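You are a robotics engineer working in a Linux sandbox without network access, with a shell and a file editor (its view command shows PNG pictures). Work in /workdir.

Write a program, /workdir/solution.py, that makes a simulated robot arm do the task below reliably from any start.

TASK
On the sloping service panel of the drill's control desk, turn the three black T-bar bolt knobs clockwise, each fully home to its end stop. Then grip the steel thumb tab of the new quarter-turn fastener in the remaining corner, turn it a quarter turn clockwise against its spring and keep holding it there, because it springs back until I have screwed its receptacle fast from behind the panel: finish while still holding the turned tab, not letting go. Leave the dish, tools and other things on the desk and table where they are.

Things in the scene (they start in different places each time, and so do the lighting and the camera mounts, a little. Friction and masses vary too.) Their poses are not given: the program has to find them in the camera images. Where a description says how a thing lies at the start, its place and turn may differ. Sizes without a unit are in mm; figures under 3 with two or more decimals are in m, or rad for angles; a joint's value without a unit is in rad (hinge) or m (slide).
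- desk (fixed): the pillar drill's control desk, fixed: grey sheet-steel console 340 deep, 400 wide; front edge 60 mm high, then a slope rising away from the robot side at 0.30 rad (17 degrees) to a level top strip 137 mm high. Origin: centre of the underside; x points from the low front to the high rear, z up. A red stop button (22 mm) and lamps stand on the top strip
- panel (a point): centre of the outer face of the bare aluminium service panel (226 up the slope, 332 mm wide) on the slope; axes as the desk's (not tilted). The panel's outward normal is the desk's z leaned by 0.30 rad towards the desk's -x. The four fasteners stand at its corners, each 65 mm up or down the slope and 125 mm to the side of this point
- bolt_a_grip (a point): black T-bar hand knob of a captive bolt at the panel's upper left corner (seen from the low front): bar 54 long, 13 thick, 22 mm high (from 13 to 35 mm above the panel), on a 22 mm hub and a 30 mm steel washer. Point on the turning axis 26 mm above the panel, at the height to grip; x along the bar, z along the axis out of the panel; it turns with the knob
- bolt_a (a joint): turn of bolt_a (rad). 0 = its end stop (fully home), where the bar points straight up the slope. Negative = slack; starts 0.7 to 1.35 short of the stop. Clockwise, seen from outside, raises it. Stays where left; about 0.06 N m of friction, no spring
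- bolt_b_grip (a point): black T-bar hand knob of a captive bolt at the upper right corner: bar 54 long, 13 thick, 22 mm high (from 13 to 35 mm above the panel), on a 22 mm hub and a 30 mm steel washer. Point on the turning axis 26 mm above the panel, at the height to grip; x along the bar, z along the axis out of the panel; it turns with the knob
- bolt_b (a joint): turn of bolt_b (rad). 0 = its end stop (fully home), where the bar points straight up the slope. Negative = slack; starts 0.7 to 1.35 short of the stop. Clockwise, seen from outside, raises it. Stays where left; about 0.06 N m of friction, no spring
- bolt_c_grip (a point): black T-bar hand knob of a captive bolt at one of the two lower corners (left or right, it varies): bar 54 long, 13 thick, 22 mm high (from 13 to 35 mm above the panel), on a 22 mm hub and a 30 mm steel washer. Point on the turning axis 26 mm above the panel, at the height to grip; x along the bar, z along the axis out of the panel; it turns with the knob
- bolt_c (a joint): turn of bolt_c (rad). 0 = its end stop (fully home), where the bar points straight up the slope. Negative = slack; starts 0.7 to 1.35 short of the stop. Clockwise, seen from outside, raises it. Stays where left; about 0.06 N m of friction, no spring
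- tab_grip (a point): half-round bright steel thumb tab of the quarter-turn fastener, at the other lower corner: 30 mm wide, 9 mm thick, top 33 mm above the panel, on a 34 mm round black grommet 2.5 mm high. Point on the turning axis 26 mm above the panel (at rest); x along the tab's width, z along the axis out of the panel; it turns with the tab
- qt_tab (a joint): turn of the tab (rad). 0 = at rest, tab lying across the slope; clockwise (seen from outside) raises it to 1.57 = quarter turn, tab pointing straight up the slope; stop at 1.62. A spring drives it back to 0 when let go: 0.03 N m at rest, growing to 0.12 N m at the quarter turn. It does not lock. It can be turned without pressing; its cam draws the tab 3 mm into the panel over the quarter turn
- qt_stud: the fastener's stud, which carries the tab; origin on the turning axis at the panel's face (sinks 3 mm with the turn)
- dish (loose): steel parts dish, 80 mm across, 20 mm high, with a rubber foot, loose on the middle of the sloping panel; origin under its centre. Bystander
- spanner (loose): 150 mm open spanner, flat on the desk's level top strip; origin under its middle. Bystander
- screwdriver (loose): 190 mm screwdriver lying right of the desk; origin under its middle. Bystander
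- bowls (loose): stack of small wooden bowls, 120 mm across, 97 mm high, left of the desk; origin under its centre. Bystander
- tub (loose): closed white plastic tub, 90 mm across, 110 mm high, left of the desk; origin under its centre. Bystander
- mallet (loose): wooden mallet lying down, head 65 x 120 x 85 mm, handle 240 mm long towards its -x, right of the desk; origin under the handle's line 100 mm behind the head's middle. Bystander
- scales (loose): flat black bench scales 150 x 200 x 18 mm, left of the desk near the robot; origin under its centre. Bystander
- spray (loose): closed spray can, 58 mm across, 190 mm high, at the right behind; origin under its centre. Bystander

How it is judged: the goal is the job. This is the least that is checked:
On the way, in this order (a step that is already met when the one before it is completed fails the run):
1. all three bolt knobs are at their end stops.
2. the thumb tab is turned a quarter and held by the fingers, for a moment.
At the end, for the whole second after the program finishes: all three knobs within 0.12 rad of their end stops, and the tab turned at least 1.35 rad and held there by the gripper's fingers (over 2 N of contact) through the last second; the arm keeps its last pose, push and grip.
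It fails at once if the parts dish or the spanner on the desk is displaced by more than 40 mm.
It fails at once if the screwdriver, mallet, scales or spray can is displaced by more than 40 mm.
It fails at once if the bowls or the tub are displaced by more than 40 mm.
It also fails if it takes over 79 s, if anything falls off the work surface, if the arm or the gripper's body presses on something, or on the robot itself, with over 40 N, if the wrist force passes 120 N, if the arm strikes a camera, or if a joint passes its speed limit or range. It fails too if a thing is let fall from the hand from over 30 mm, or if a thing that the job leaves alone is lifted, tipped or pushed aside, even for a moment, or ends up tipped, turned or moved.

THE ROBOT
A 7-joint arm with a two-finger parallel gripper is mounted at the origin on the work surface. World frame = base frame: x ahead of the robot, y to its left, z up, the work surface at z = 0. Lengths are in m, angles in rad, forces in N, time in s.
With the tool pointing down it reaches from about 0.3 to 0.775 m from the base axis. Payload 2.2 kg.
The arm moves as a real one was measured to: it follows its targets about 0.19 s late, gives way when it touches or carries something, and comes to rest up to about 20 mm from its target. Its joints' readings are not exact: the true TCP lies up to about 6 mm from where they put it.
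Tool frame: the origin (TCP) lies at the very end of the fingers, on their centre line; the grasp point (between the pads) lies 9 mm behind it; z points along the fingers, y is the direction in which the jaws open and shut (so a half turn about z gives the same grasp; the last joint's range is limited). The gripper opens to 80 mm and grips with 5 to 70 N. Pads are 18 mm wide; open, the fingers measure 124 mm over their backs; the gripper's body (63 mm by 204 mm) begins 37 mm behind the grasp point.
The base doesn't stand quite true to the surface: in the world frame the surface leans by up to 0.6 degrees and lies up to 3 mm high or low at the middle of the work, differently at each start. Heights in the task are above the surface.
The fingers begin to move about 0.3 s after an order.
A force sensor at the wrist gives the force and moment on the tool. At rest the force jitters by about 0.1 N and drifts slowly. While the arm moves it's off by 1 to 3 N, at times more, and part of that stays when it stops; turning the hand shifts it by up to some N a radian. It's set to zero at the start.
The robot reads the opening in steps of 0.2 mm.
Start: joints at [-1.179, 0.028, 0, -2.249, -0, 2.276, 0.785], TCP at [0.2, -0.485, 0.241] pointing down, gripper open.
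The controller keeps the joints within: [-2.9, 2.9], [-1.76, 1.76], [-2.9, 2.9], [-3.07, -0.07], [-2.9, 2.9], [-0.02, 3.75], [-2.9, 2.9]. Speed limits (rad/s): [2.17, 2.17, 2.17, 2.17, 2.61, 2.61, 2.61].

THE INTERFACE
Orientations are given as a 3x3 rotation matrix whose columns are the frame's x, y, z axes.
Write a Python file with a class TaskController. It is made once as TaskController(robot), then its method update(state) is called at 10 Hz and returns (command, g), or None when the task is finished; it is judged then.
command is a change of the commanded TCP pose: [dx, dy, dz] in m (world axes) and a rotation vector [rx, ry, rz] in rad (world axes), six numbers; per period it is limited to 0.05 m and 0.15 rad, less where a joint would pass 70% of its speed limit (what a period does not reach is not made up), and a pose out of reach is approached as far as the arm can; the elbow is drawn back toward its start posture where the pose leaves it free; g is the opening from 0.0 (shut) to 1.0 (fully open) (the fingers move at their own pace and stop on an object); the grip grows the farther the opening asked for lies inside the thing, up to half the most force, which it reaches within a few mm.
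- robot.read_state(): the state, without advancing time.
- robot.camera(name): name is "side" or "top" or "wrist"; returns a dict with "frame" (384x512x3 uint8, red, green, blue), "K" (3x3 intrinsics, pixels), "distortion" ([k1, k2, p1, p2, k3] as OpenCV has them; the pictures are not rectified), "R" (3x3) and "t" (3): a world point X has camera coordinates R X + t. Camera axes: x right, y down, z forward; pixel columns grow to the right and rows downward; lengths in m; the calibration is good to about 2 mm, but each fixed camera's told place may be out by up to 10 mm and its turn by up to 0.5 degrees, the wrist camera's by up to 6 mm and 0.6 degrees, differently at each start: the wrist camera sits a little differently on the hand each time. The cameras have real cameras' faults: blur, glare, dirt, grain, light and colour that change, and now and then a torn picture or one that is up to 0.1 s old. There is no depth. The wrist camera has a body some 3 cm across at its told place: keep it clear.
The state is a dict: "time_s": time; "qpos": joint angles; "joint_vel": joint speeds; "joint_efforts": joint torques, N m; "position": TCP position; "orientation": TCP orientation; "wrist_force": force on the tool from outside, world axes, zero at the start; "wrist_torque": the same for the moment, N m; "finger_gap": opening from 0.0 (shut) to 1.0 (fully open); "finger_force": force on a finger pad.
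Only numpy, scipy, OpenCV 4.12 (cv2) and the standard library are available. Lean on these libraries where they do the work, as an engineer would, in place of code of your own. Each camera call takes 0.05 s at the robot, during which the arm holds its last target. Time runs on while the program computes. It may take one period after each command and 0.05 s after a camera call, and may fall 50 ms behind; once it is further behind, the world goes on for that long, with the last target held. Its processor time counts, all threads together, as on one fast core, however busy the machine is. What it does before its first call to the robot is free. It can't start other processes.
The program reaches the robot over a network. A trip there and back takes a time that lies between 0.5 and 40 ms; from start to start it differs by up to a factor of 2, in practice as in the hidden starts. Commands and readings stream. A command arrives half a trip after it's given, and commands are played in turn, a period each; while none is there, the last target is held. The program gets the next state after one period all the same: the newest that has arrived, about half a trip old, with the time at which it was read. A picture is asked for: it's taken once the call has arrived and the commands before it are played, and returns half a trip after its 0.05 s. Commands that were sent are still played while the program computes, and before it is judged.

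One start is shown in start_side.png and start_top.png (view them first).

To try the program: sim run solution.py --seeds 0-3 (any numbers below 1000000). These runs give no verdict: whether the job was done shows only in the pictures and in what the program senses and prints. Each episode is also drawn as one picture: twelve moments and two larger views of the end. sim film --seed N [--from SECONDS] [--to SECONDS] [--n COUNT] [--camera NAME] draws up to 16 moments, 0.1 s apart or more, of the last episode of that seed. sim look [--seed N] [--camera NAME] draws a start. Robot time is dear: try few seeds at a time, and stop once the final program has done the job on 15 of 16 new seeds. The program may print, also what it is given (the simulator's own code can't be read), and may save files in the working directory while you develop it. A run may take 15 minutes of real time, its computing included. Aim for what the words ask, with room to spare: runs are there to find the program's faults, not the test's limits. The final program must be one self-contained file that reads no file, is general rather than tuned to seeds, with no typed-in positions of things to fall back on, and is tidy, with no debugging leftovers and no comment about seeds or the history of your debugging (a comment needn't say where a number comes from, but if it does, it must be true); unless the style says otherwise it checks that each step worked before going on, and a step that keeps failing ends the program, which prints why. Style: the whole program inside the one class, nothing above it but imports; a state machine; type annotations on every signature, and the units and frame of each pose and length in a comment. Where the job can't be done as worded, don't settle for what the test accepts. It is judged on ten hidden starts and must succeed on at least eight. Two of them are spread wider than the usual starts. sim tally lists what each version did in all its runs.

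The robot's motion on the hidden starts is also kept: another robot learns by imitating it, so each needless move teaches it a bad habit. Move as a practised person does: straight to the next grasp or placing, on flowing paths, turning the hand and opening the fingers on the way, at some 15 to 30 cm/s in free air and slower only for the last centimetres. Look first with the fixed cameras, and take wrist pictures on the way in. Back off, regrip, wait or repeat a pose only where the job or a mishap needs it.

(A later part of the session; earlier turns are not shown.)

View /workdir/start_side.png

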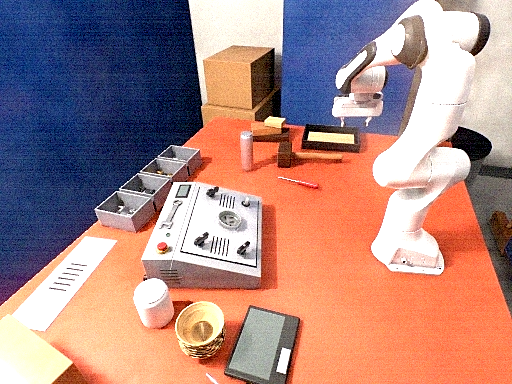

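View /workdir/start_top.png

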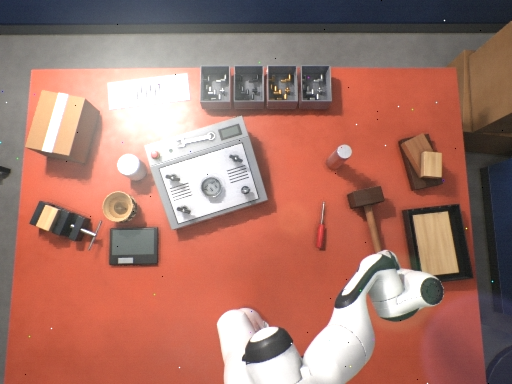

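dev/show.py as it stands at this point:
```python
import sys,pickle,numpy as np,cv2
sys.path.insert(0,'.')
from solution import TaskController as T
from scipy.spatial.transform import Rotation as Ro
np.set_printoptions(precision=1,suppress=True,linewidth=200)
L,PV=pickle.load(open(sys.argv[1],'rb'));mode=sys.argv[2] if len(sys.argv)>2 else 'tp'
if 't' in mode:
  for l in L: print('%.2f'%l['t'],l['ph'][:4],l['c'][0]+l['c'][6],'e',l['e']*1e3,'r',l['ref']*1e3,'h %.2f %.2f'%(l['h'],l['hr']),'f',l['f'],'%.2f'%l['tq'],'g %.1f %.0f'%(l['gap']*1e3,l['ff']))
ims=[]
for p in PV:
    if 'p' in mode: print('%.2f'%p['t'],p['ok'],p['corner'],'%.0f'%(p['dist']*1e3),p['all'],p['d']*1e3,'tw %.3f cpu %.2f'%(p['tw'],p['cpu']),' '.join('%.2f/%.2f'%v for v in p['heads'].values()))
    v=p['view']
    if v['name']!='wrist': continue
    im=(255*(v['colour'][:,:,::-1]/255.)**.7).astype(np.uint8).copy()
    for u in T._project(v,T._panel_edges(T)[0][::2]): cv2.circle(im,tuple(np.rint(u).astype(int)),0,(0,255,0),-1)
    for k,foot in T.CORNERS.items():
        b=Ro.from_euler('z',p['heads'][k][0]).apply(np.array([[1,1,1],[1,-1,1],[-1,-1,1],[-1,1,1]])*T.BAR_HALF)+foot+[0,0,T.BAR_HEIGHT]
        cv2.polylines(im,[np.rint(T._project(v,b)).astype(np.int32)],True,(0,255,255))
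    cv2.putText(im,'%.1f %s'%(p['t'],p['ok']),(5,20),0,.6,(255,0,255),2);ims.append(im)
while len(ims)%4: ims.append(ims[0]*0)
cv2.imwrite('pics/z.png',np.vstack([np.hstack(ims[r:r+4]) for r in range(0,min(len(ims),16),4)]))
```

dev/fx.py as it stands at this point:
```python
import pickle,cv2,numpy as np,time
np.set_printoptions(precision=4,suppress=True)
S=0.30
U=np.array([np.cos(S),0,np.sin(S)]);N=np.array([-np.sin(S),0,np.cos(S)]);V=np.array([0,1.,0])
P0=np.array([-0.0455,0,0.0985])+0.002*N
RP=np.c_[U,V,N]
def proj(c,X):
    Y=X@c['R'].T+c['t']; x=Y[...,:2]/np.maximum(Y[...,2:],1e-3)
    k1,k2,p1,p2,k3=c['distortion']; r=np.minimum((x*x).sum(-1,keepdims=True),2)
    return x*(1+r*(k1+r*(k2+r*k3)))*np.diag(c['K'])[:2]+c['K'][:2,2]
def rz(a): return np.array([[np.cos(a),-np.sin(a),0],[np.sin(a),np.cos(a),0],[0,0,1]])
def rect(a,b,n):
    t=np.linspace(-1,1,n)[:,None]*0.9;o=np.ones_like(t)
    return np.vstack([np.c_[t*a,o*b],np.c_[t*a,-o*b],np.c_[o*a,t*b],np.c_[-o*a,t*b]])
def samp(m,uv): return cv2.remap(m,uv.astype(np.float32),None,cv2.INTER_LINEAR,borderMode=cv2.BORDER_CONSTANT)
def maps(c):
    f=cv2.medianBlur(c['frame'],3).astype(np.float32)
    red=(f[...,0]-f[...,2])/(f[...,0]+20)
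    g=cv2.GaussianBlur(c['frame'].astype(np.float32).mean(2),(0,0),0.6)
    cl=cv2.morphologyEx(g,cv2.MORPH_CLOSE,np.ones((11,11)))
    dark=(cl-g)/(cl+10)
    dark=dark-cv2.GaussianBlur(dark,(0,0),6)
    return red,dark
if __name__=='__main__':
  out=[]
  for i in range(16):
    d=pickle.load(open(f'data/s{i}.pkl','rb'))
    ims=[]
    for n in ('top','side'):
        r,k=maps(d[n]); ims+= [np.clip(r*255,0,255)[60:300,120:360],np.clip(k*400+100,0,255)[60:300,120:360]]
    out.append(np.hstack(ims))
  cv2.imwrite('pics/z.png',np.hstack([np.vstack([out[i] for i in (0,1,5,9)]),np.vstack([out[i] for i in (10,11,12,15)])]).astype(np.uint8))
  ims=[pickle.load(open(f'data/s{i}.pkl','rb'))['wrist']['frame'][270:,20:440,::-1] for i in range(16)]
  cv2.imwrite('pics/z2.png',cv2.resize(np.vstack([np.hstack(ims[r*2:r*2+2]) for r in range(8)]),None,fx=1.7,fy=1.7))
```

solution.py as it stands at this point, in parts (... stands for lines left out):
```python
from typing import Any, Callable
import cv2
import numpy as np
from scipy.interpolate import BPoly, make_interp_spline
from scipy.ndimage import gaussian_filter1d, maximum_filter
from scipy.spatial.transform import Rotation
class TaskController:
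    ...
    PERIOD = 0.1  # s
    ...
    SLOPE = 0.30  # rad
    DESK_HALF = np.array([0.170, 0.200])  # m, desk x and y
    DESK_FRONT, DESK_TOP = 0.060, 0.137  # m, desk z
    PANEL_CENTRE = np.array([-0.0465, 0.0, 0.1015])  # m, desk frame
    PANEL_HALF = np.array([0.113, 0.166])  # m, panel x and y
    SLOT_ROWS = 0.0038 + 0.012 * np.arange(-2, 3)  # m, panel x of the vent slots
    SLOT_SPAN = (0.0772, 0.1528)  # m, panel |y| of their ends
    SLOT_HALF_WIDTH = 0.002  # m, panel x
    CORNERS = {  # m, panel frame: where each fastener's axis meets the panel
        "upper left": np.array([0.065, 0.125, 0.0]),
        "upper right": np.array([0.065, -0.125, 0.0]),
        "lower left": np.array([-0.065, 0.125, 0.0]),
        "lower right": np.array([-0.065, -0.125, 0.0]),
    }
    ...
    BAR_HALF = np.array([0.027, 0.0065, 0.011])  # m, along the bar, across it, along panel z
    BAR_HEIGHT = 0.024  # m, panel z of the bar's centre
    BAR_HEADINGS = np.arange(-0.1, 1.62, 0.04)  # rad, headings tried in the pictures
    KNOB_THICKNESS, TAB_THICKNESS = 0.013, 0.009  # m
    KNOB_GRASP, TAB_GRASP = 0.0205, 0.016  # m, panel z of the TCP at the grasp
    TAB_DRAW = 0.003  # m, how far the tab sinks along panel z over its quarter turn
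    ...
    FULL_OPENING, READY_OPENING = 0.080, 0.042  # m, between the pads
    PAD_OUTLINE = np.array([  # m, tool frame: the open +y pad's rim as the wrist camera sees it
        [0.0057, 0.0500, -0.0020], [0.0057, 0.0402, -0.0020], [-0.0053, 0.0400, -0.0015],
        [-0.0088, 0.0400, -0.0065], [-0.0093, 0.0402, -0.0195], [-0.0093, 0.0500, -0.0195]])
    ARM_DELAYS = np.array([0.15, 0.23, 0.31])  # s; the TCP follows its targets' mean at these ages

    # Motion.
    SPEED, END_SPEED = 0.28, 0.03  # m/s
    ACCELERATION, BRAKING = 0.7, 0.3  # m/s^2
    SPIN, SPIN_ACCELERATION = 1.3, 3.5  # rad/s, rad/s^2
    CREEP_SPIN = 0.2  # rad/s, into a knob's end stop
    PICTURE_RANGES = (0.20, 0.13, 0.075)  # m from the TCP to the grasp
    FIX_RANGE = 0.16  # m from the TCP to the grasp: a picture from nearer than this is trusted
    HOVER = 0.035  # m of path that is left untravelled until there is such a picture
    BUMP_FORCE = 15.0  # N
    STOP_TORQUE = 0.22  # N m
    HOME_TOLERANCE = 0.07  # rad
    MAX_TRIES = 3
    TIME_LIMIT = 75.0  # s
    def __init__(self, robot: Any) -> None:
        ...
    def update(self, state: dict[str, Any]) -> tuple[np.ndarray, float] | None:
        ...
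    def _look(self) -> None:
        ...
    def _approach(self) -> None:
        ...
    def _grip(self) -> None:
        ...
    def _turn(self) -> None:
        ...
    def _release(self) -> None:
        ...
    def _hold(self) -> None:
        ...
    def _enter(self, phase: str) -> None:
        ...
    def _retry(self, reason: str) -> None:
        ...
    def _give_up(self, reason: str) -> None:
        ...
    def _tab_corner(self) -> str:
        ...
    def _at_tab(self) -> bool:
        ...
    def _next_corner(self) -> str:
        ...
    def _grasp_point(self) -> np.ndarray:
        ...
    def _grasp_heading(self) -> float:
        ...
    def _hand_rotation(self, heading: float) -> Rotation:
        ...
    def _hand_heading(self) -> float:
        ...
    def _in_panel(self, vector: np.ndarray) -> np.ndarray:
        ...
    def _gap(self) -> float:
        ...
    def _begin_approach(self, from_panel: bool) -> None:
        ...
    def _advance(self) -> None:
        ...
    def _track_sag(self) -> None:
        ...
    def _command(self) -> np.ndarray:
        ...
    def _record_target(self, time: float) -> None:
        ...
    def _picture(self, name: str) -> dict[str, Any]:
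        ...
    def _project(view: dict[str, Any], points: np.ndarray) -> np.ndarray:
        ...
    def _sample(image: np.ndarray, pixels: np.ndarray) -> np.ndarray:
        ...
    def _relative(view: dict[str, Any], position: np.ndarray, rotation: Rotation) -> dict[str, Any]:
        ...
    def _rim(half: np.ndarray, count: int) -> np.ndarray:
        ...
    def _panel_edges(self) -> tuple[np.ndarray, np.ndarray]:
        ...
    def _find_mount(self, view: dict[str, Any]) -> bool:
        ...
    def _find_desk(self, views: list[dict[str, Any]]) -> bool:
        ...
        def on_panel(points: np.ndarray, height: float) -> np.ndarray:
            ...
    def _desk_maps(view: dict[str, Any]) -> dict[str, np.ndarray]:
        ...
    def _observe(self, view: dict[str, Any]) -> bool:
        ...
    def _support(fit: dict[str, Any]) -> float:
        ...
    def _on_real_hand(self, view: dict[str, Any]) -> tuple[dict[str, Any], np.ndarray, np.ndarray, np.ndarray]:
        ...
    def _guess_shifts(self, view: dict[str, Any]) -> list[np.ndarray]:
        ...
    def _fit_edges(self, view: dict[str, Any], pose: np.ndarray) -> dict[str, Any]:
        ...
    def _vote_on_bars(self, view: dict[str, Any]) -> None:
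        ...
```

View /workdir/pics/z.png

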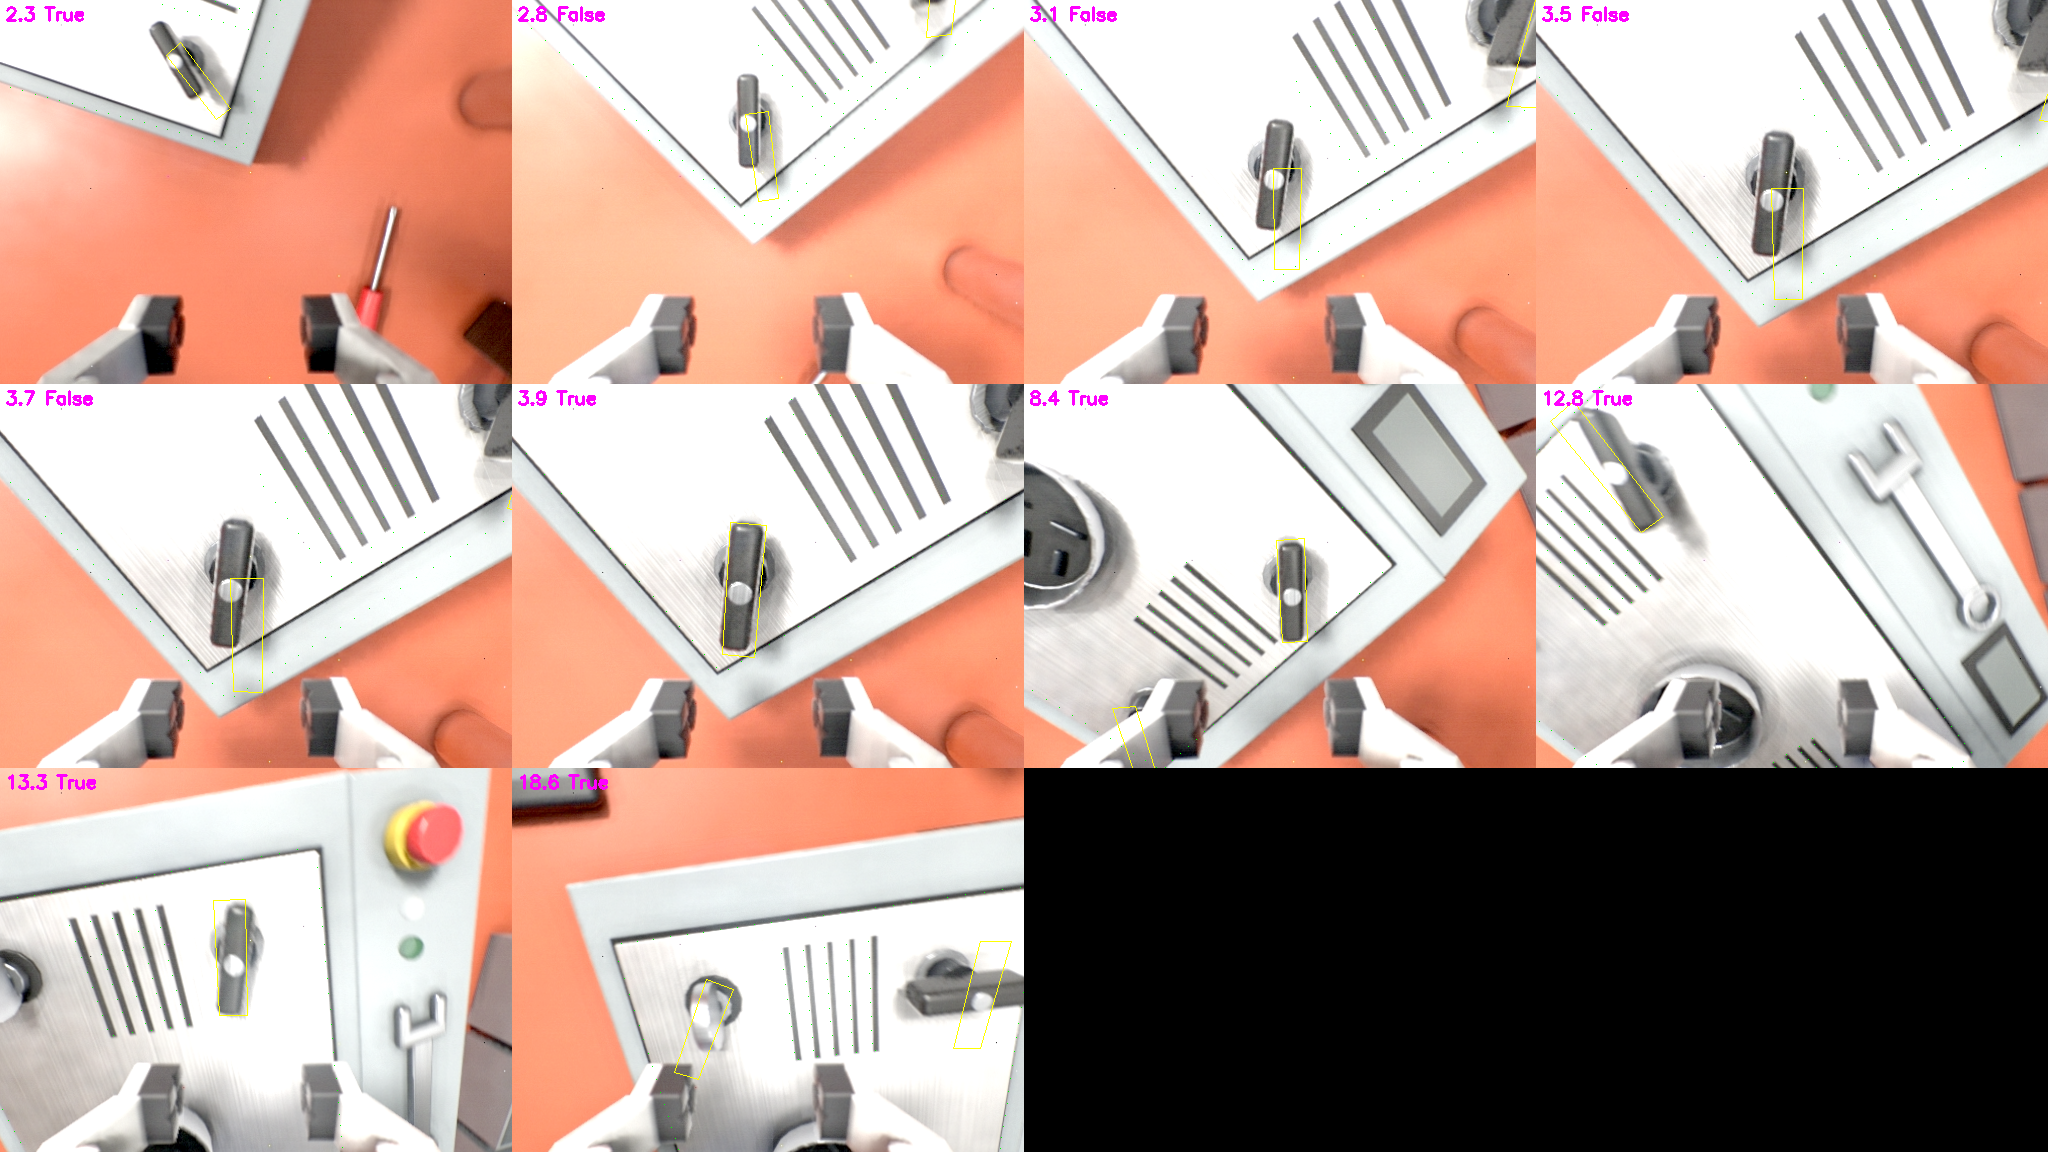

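```bash
cd /workdir; python3 - <<'E'
s=open('solution.py').read()
s=s.replace("(0.20, 0.13, 0.075)","(0.14, 0.08)")
open('solution.py','w').write(s)
E
cat solution.py dev/tail.py > dev/probe.py; cat >> dev/probe.py <<'E'
_B2=TaskController
class TaskController(_B2):
    def _at_tab(s): return True
    def _next_corner(s): return s._tab_corner()
    def _hold(s):
        k=s.ticks;n=s.panel_rotation.apply([0,0,1.])
        if k==1: s.p0=s.position.copy()
        s.position=s.p0+n*np.interp(k,[0,8,16,22,38,44,52],[0,0,-.008,-.008,.010,.010,0])
        if k in(5,21,43):
            v=s.robot.camera('wrist');cv2.imwrite('/workdir/pics/h%d.png'%k,v['frame'][:,:,::-1])
        if k>55: s.heading=min(s.heading+.1,1.5);s.rotation=s._hand_rotation(s.heading)
        if k>76: s._enter('DONE')
E
sim run dev/probe.py --seeds 2 | tee out.txt; python3 dev/show.py $(grep -o '/workdir/data/r[0-9]*.pkl' out.txt) | grep -v APPR | awk '!/HOLD/ || NR%2'; python3 -c "
import cv2,numpy as np
cv2.imwrite('pics/z2.png',np.hstack([cv2.resize(cv2.imread('pics/h%d.png'%k)[180:,130:340],None,fx=3,fy=3) for k in(5,21,43)]))"
```

View /workdir/pics/z2.png

```text
seed 2: ran (15.77 s, 0.18 s of it while the program computed)
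  peaks (forces smoothed over 0.04 s; joint_speed as a share of its limit): {'wrist_N': 17.13, 'joint_speed': 0.64}
  printed:
    /workdir/data/r8500063612.pkl
seed 2 drawn, picture: /workdir/pics/film_54_2.png
1 run
3.98 GRIP ll e [-0.6 -4.7  4. ] r [0. 0. 0.] h 1.57 1.57 f [0. 0. 0.] 0.00 g 41.9 0
4.08 GRIP ll e [-0.3 -2.9  1.7] r [0. 0. 0.] h 1.57 1.57 f [0. 0. 0.] 0.00 g 41.9 0
4.18 GRIP ll e [-0.  -1.2  1.2] r [0. 0. 0.] h 1.57 1.57 f [0. 0. 0.] 0.00 g 41.9 0
4.28 GRIP ll e [0.1 0.2 1.2] r [0. 0. 0.] h 1.57 1.57 f [0. 0. 0.] 0.00 g 41.9 0
4.38 GRIP ll e [0.1 0.9 1.1] r [0. 0. 0.] h 1.57 1.57 f [0. 0. 0.] 0.00 g 38.6 0
4.48 GRIP ll e [0.2 0.9 0.9] r [0. 0. 0.] h 1.57 1.57 f [0. 0. 0.] 0.00 g 29.6 0
4.58 GRIP ll e [0.4 0.6 0.7] r [0. 0. 0.] h 1.57 1.57 f [ 0.1 -0.   0. ] -0.02 g 19.9 0
4.68 GRIP ll e [-1.2  0.4  0.2] r [0. 0. 0.] h 1.57 1.57 f [-5.1 -1.5  3.3] -0.02 g 9.9 2
4.78 TURN ll e [-1.7  0.5 -0.1] r [-0.   0.  -0.1] h 1.57 1.54 f [-4.2 -0.5  4.4] -0.05 g 8.7 35
4.88 TURN ll e [-1.7  0.5 -0.1] r [-0.  -0.  -0.2] h 1.57 1.47 f [-5.6 -2.4  9.4] -0.09 g 8.7 35
4.98 TURN ll e [-1.7  0.5 -0.1] r [-0.  -0.  -0.4] h 1.57 1.36 f [-5.8 -2.4  8.1] 0.03 g 8.7 35
5.08 TURN ll e [-1.7  0.5 -0.1] r [ 0.   0.  -0.6] h 1.54 1.23 f [-5.5 -2.1  7.9] 0.06 g 8.7 35
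5.18 TURN ll e [-1.7  0.5 -0.1] r [-0.  -0.  -0.9] h 1.47 1.10 f [-5.5 -2.7  8.1] 0.09 g 8.7 35
5.28 TURN ll e [-1.6  0.5 -0.1] r [ 0.   0.  -1.1] h 1.38 0.97 f [-5.2 -2.3  9. ] 0.11 g 8.7 35
5.38 TURN ll e [-1.5  0.5 -0.1] r [-0.  -0.  -1.4] h 1.26 0.84 f [-5.8 -1.8  8.5] 0.16 g 8.7 35
5.48 TURN ll e [-1.4  0.5 -0.1] r [-0.   0.  -1.6] h 1.14 0.71 f [-5.7 -2.   8.6] 0.19 g 8.7 35
5.58 TURN ll e [-1.3  0.4 -0.1] r [ 0.   0.  -1.9] h 1.02 0.58 f [-5.9 -1.4  9.1] 0.25 g 8.7 35
5.68 TURN ll e [-1.2  0.4 -0.1] r [-0.  -0.  -2.1] h 0.89 0.45 f [-3.9 -2.8  8.7] 0.30 g 8.7 35
5.78 TURN ll e [-1.1  0.3 -0.1] r [ 0.   0.  -2.4] h 0.76 0.32 f [-4.7 -2.9 10.3] 0.36 g 8.7 35
5.88 TURN ll e [-1.   0.3 -0.1] r [-0.  -0.  -2.6] h 0.63 0.21 f [-3.6 -4.5  9.8] 0.41 g 8.7 35
5.98 TURN ll e [-0.9  0.2 -0.1] r [-0.   0.  -2.8] h 0.51 0.12 f [-4.3 -2.7  9. ] 0.47 g 8.9 35
6.08 TURN ll e [-0.9  0.1 -0.1] r [ 0.   0.  -2.9] h 0.39 0.05 f [-5.3 -3.6  9.9] 0.52 g 8.9 35
6.18 TURN ll e [-0.8 -0.  -0.1] r [-0. -0. -3.] h 0.28 0.00 f [-4.7 -2.1  8.6] 0.56 g 8.9 36
6.28 TURN ll e [-0.8 -0.1 -0.1] r [ 0.  0. -3.] h 0.19 -0.02 f [-3.9 -3.1  6.5] 0.60 g 8.9 36
6.38 TURN ll e [-0.7 -0.1 -0.1] r [ 0.  0. -3.] h 0.12 -0.02 f [-4.2 -2.3  5.6] 0.61 g 8.9 36
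6.58 HOLD ll e [-0.7 -0.2 -0.1] r [ 0.  0. -3.] h 0.04 -0.02 f [-3.1 -2.3  4.4] 0.64 g 9.1 36
6.78 HOLD ll e [-0.7 -0.2 -0.1] r [ 0.  0. -3.] h 0.03 -0.02 f [-3.  -1.7  3.2] 0.64 g 9.1 36
6.98 HOLD ll e [-0.7 -0.2 -0.1] r [ 0.  0. -3.] h 0.03 -0.02 f [-2.9 -1.7  3.6] 0.62 g 9.1 36
7.27 HOLD ll e [-0.7 -0.2 -0.1] r [ 0.  0. -3.] h 0.02 -0.02 f [-3.  -1.8  3.7] 0.64 g 9.1 36
7.47 HOLD ll e [-0.7 -0.2 -0.1] r [ 0.  0. -4.] h 0.02 -0.02 f [-3.  -1.9  3.6] 0.67 g 9.1 36
7.67 HOLD ll e [-0.7 -0.2 -0.1] r [-0. -0. -6.] h 0.02 -0.02 f [-3.3 -1.9  4.5] 0.64 g 9.1 36
7.87 HOLD ll e [-0.7 -0.2 -0.1] r [ 0.  0. -8.] h 0.02 -0.02 f [-3.9 -2.2  6.5] 0.63 g 9.1 36
8.07 HOLD ll e [-0.7 -0.2 -0.1] r [  0.  -0. -10.] h 0.02 -0.02 f [-4.1 -2.3  8.5] 0.65 g 9.1 36
8.27 HOLD ll e [-0.8 -0.2 -0.1] r [  0.  -0. -11.] h 0.02 -0.02 f [-4.6 -2.6 10.4] 0.64 g 9.1 36
8.47 HOLD ll e [-0.8 -0.1 -0.2] r [  0.  -0. -11.] h 0.02 -0.02 f [-4.2 -3.1 11.5] 0.67 g 9.1 36
8.67 HOLD ll e [-0.7 -0.1 -0.2] r [  0.  -0. -11.] h 0.01 -0.02 f [-4.3 -3.3 11.4] 0.67 g 9.1 36
8.95 HOLD ll e [-0.7 -0.1 -0.2] r [ 0.   0.  -9.9] h 0.00 -0.02 f [-4.4 -3.6 11.4] 0.69 g 9.1 36
9.15 HOLD ll e [-0.7 -0.1 -0.2] r [ 0.  -0.  -7.7] h -0.00 -0.02 f [-4.1 -4.  11.5] 0.70 g 9.3 36
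9.35 HOLD ll e [-0.7 -0.1 -0.2] r [ 0.   0.  -5.4] h -0.00 -0.02 f [-5.1 -4.4 15.2] 0.70 g 9.3 37
9.55 HOLD ll e [-0.7 -0.  -0.2] r [ 0.   0.  -3.2] h -0.00 -0.02 f [-4.9 -4.3 13.1] 0.71 g 9.3 36
9.75 HOLD ll e [-0.7  0.  -0.1] r [ 0.   0.  -0.9] h -0.00 -0.02 f [-4.3 -4.2 11.3] 0.70 g 9.3 36
9.95 HOLD ll e [-0.7  0.  -0.1] r [0.  0.  1.3] h -0.00 -0.02 f [-4.1 -3.8  8.9] 0.69 g 9.3 36
10.15 HOLD ll e [-0.6  0.1 -0.1] r [0.  0.  3.6] h -0.00 -0.02 f [-3.7 -3.7  6.8] 0.70 g 9.3 36
10.35 HOLD ll e [-0.6  0.1 -0.1] r [0.  0.  5.8] h -0.00 -0.02 f [-3.5 -3.3  4.7] 0.65 g 9.1 36
10.55 HOLD ll e [-0.6  0.1 -0. ] r [0. 0. 7.] h -0.00 -0.02 f [-3.1 -2.5  2.5] 0.66 g 9.1 36
10.75 HOLD ll e [-0.6  0.1 -0. ] r [0. 0. 7.] h -0.00 -0.02 f [-2.9 -2.1  1.1] 0.65 g 9.1 36
10.95 HOLD ll e [-0.6  0.1 -0. ] r [0. 0. 7.] h -0.00 -0.02 f [-2.8 -2.2  1.5] 0.66 g 9.1 36
11.23 HOLD ll e [-0.6  0.1 -0. ] r [0.  0.  5.7] h -0.00 -0.02 f [-3.  -2.1  1.3] 0.65 g 9.1 36
11.43 HOLD ll e [-0.6  0.1 -0. ] r [0.  0.  3.2] h -0.00 -0.02 f [-2.8 -2.1  1.4] 0.66 g 9.1 36
11.63 HOLD ll e [-0.6  0.1 -0. ] r [0.  0.  0.7] h -0.00 -0.02 f [-2.7 -2.3  1.2] 0.65 g 9.1 36
11.83 HOLD ll e [-0.6  0.1 -0. ] r [ 0.   0.  -1.8] h -0.00 -0.02 f [-2.4 -2.4  1.2] 0.66 g 9.1 36
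12.03 HOLD ll e [-0.6  0.1 -0. ] r [ 0.  0. -3.] h -0.00 -0.02 f [-2.4 -2.6  2.5] 0.66 g 9.1 36
12.23 HOLD ll e [-0.6  0.1 -0.1] r [ 0.  0. -3.] h -0.00 -0.02 f [-2.5 -2.8  3.8] 0.66 g 9.1 36
12.43 HOLD ll e [-0.6  0.1 -0.1] r [ 0.  0. -3.] h -0.00 0.18 f [-2.7 -2.8  3.8] 0.65 g 9.1 36
12.63 HOLD ll e [-0.7  0.2 -0.1] r [ 0.  0. -3.] h 0.07 0.38 f [-1.  -3.   2.6] -0.05 g 8.7 35
12.83 HOLD ll e [-0.8  0.3 -0.1] r [ 0.  0. -3.] h 0.24 0.58 f [-1.4 -1.2  7.8] -0.12 g 8.7 35
13.03 HOLD ll e [-0.9  0.5 -0.1] r [ 0.  0. -3.] h 0.43 0.78 f [-2.  -2.   7.4] -0.10 g 8.7 35
13.23 HOLD ll e [-1.   0.7 -0.1] r [ 0.  0. -3.] h 0.63 0.98 f [-1.6 -1.7  7.2] -0.11 g 8.7 35
13.43 HOLD ll e [-1.2  0.8 -0.1] r [ 0.  0. -3.] h 0.83 1.18 f [-2.4 -1.4  6.4] -0.09 g 8.7 35
13.63 HOLD ll e [-1.3  1.  -0.1] r [ 0.  0. -3.] h 1.03 1.38 f [-2.1 -3.   8.3] -0.06 g 8.7 35
13.83 HOLD ll e [-1.6  1.1 -0.1] r [ 0.  0. -3.] h 1.23 1.50 f [-2.4 -3.1  8. ] -0.03 g 8.7 35
14.03 HOLD ll e [-1.7  1.1 -0.1] r [ 0.  0. -3.] h 1.41 1.50 f [-3.  -2.9  8. ] 0.02 g 8.7 35
14.23 HOLD ll e [-1.8  1.1 -0.1] r [ 0.  0. -3.] h 1.46 1.50 f [-3.8 -2.7  9.1] 0.01 g 8.7 35
14.43 DONE ll e [-1.8  1.1 -0.1] r [ 0.  0. -3.] h 1.47 1.50 f [-4.1 -2.9  9.3] 0.00 g 8.7 35
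0.00 True  507 [(395, 404), (397, 404), (263, 404), (286, 404)] [-0.6 -1.8 -0.8] tw 0.000 cpu 0.06 1.34/0.72 1.30/0.80 0.38/0.11 0.90/0.70
0.00 True  506 [(354, 404), (368, 404), (334, 404), (288, 404)] [ 4.2 -2.9 -2.7] tw 0.000 cpu 0.06 1.38/0.76 1.38/0.82 1.62/0.04 0.94/0.72
2.82 True lower left 120 [(84, 195), (194, 199), (85, 196), (146, 238)] [-8.7 -1.   7.5] tw 0.059 cpu 0.05 1.10/0.67 1.38/0.82 1.34/0.09 0.94/0.72
3.10 True lower left 75 [(158, 163), (158, 163), (132, 165), (129, 164)] [-0.4 -1.4  1.7] tw 0.051 cpu 0.06 1.10/0.67 1.38/0.82 1.14/0.09 0.94/0.72
```

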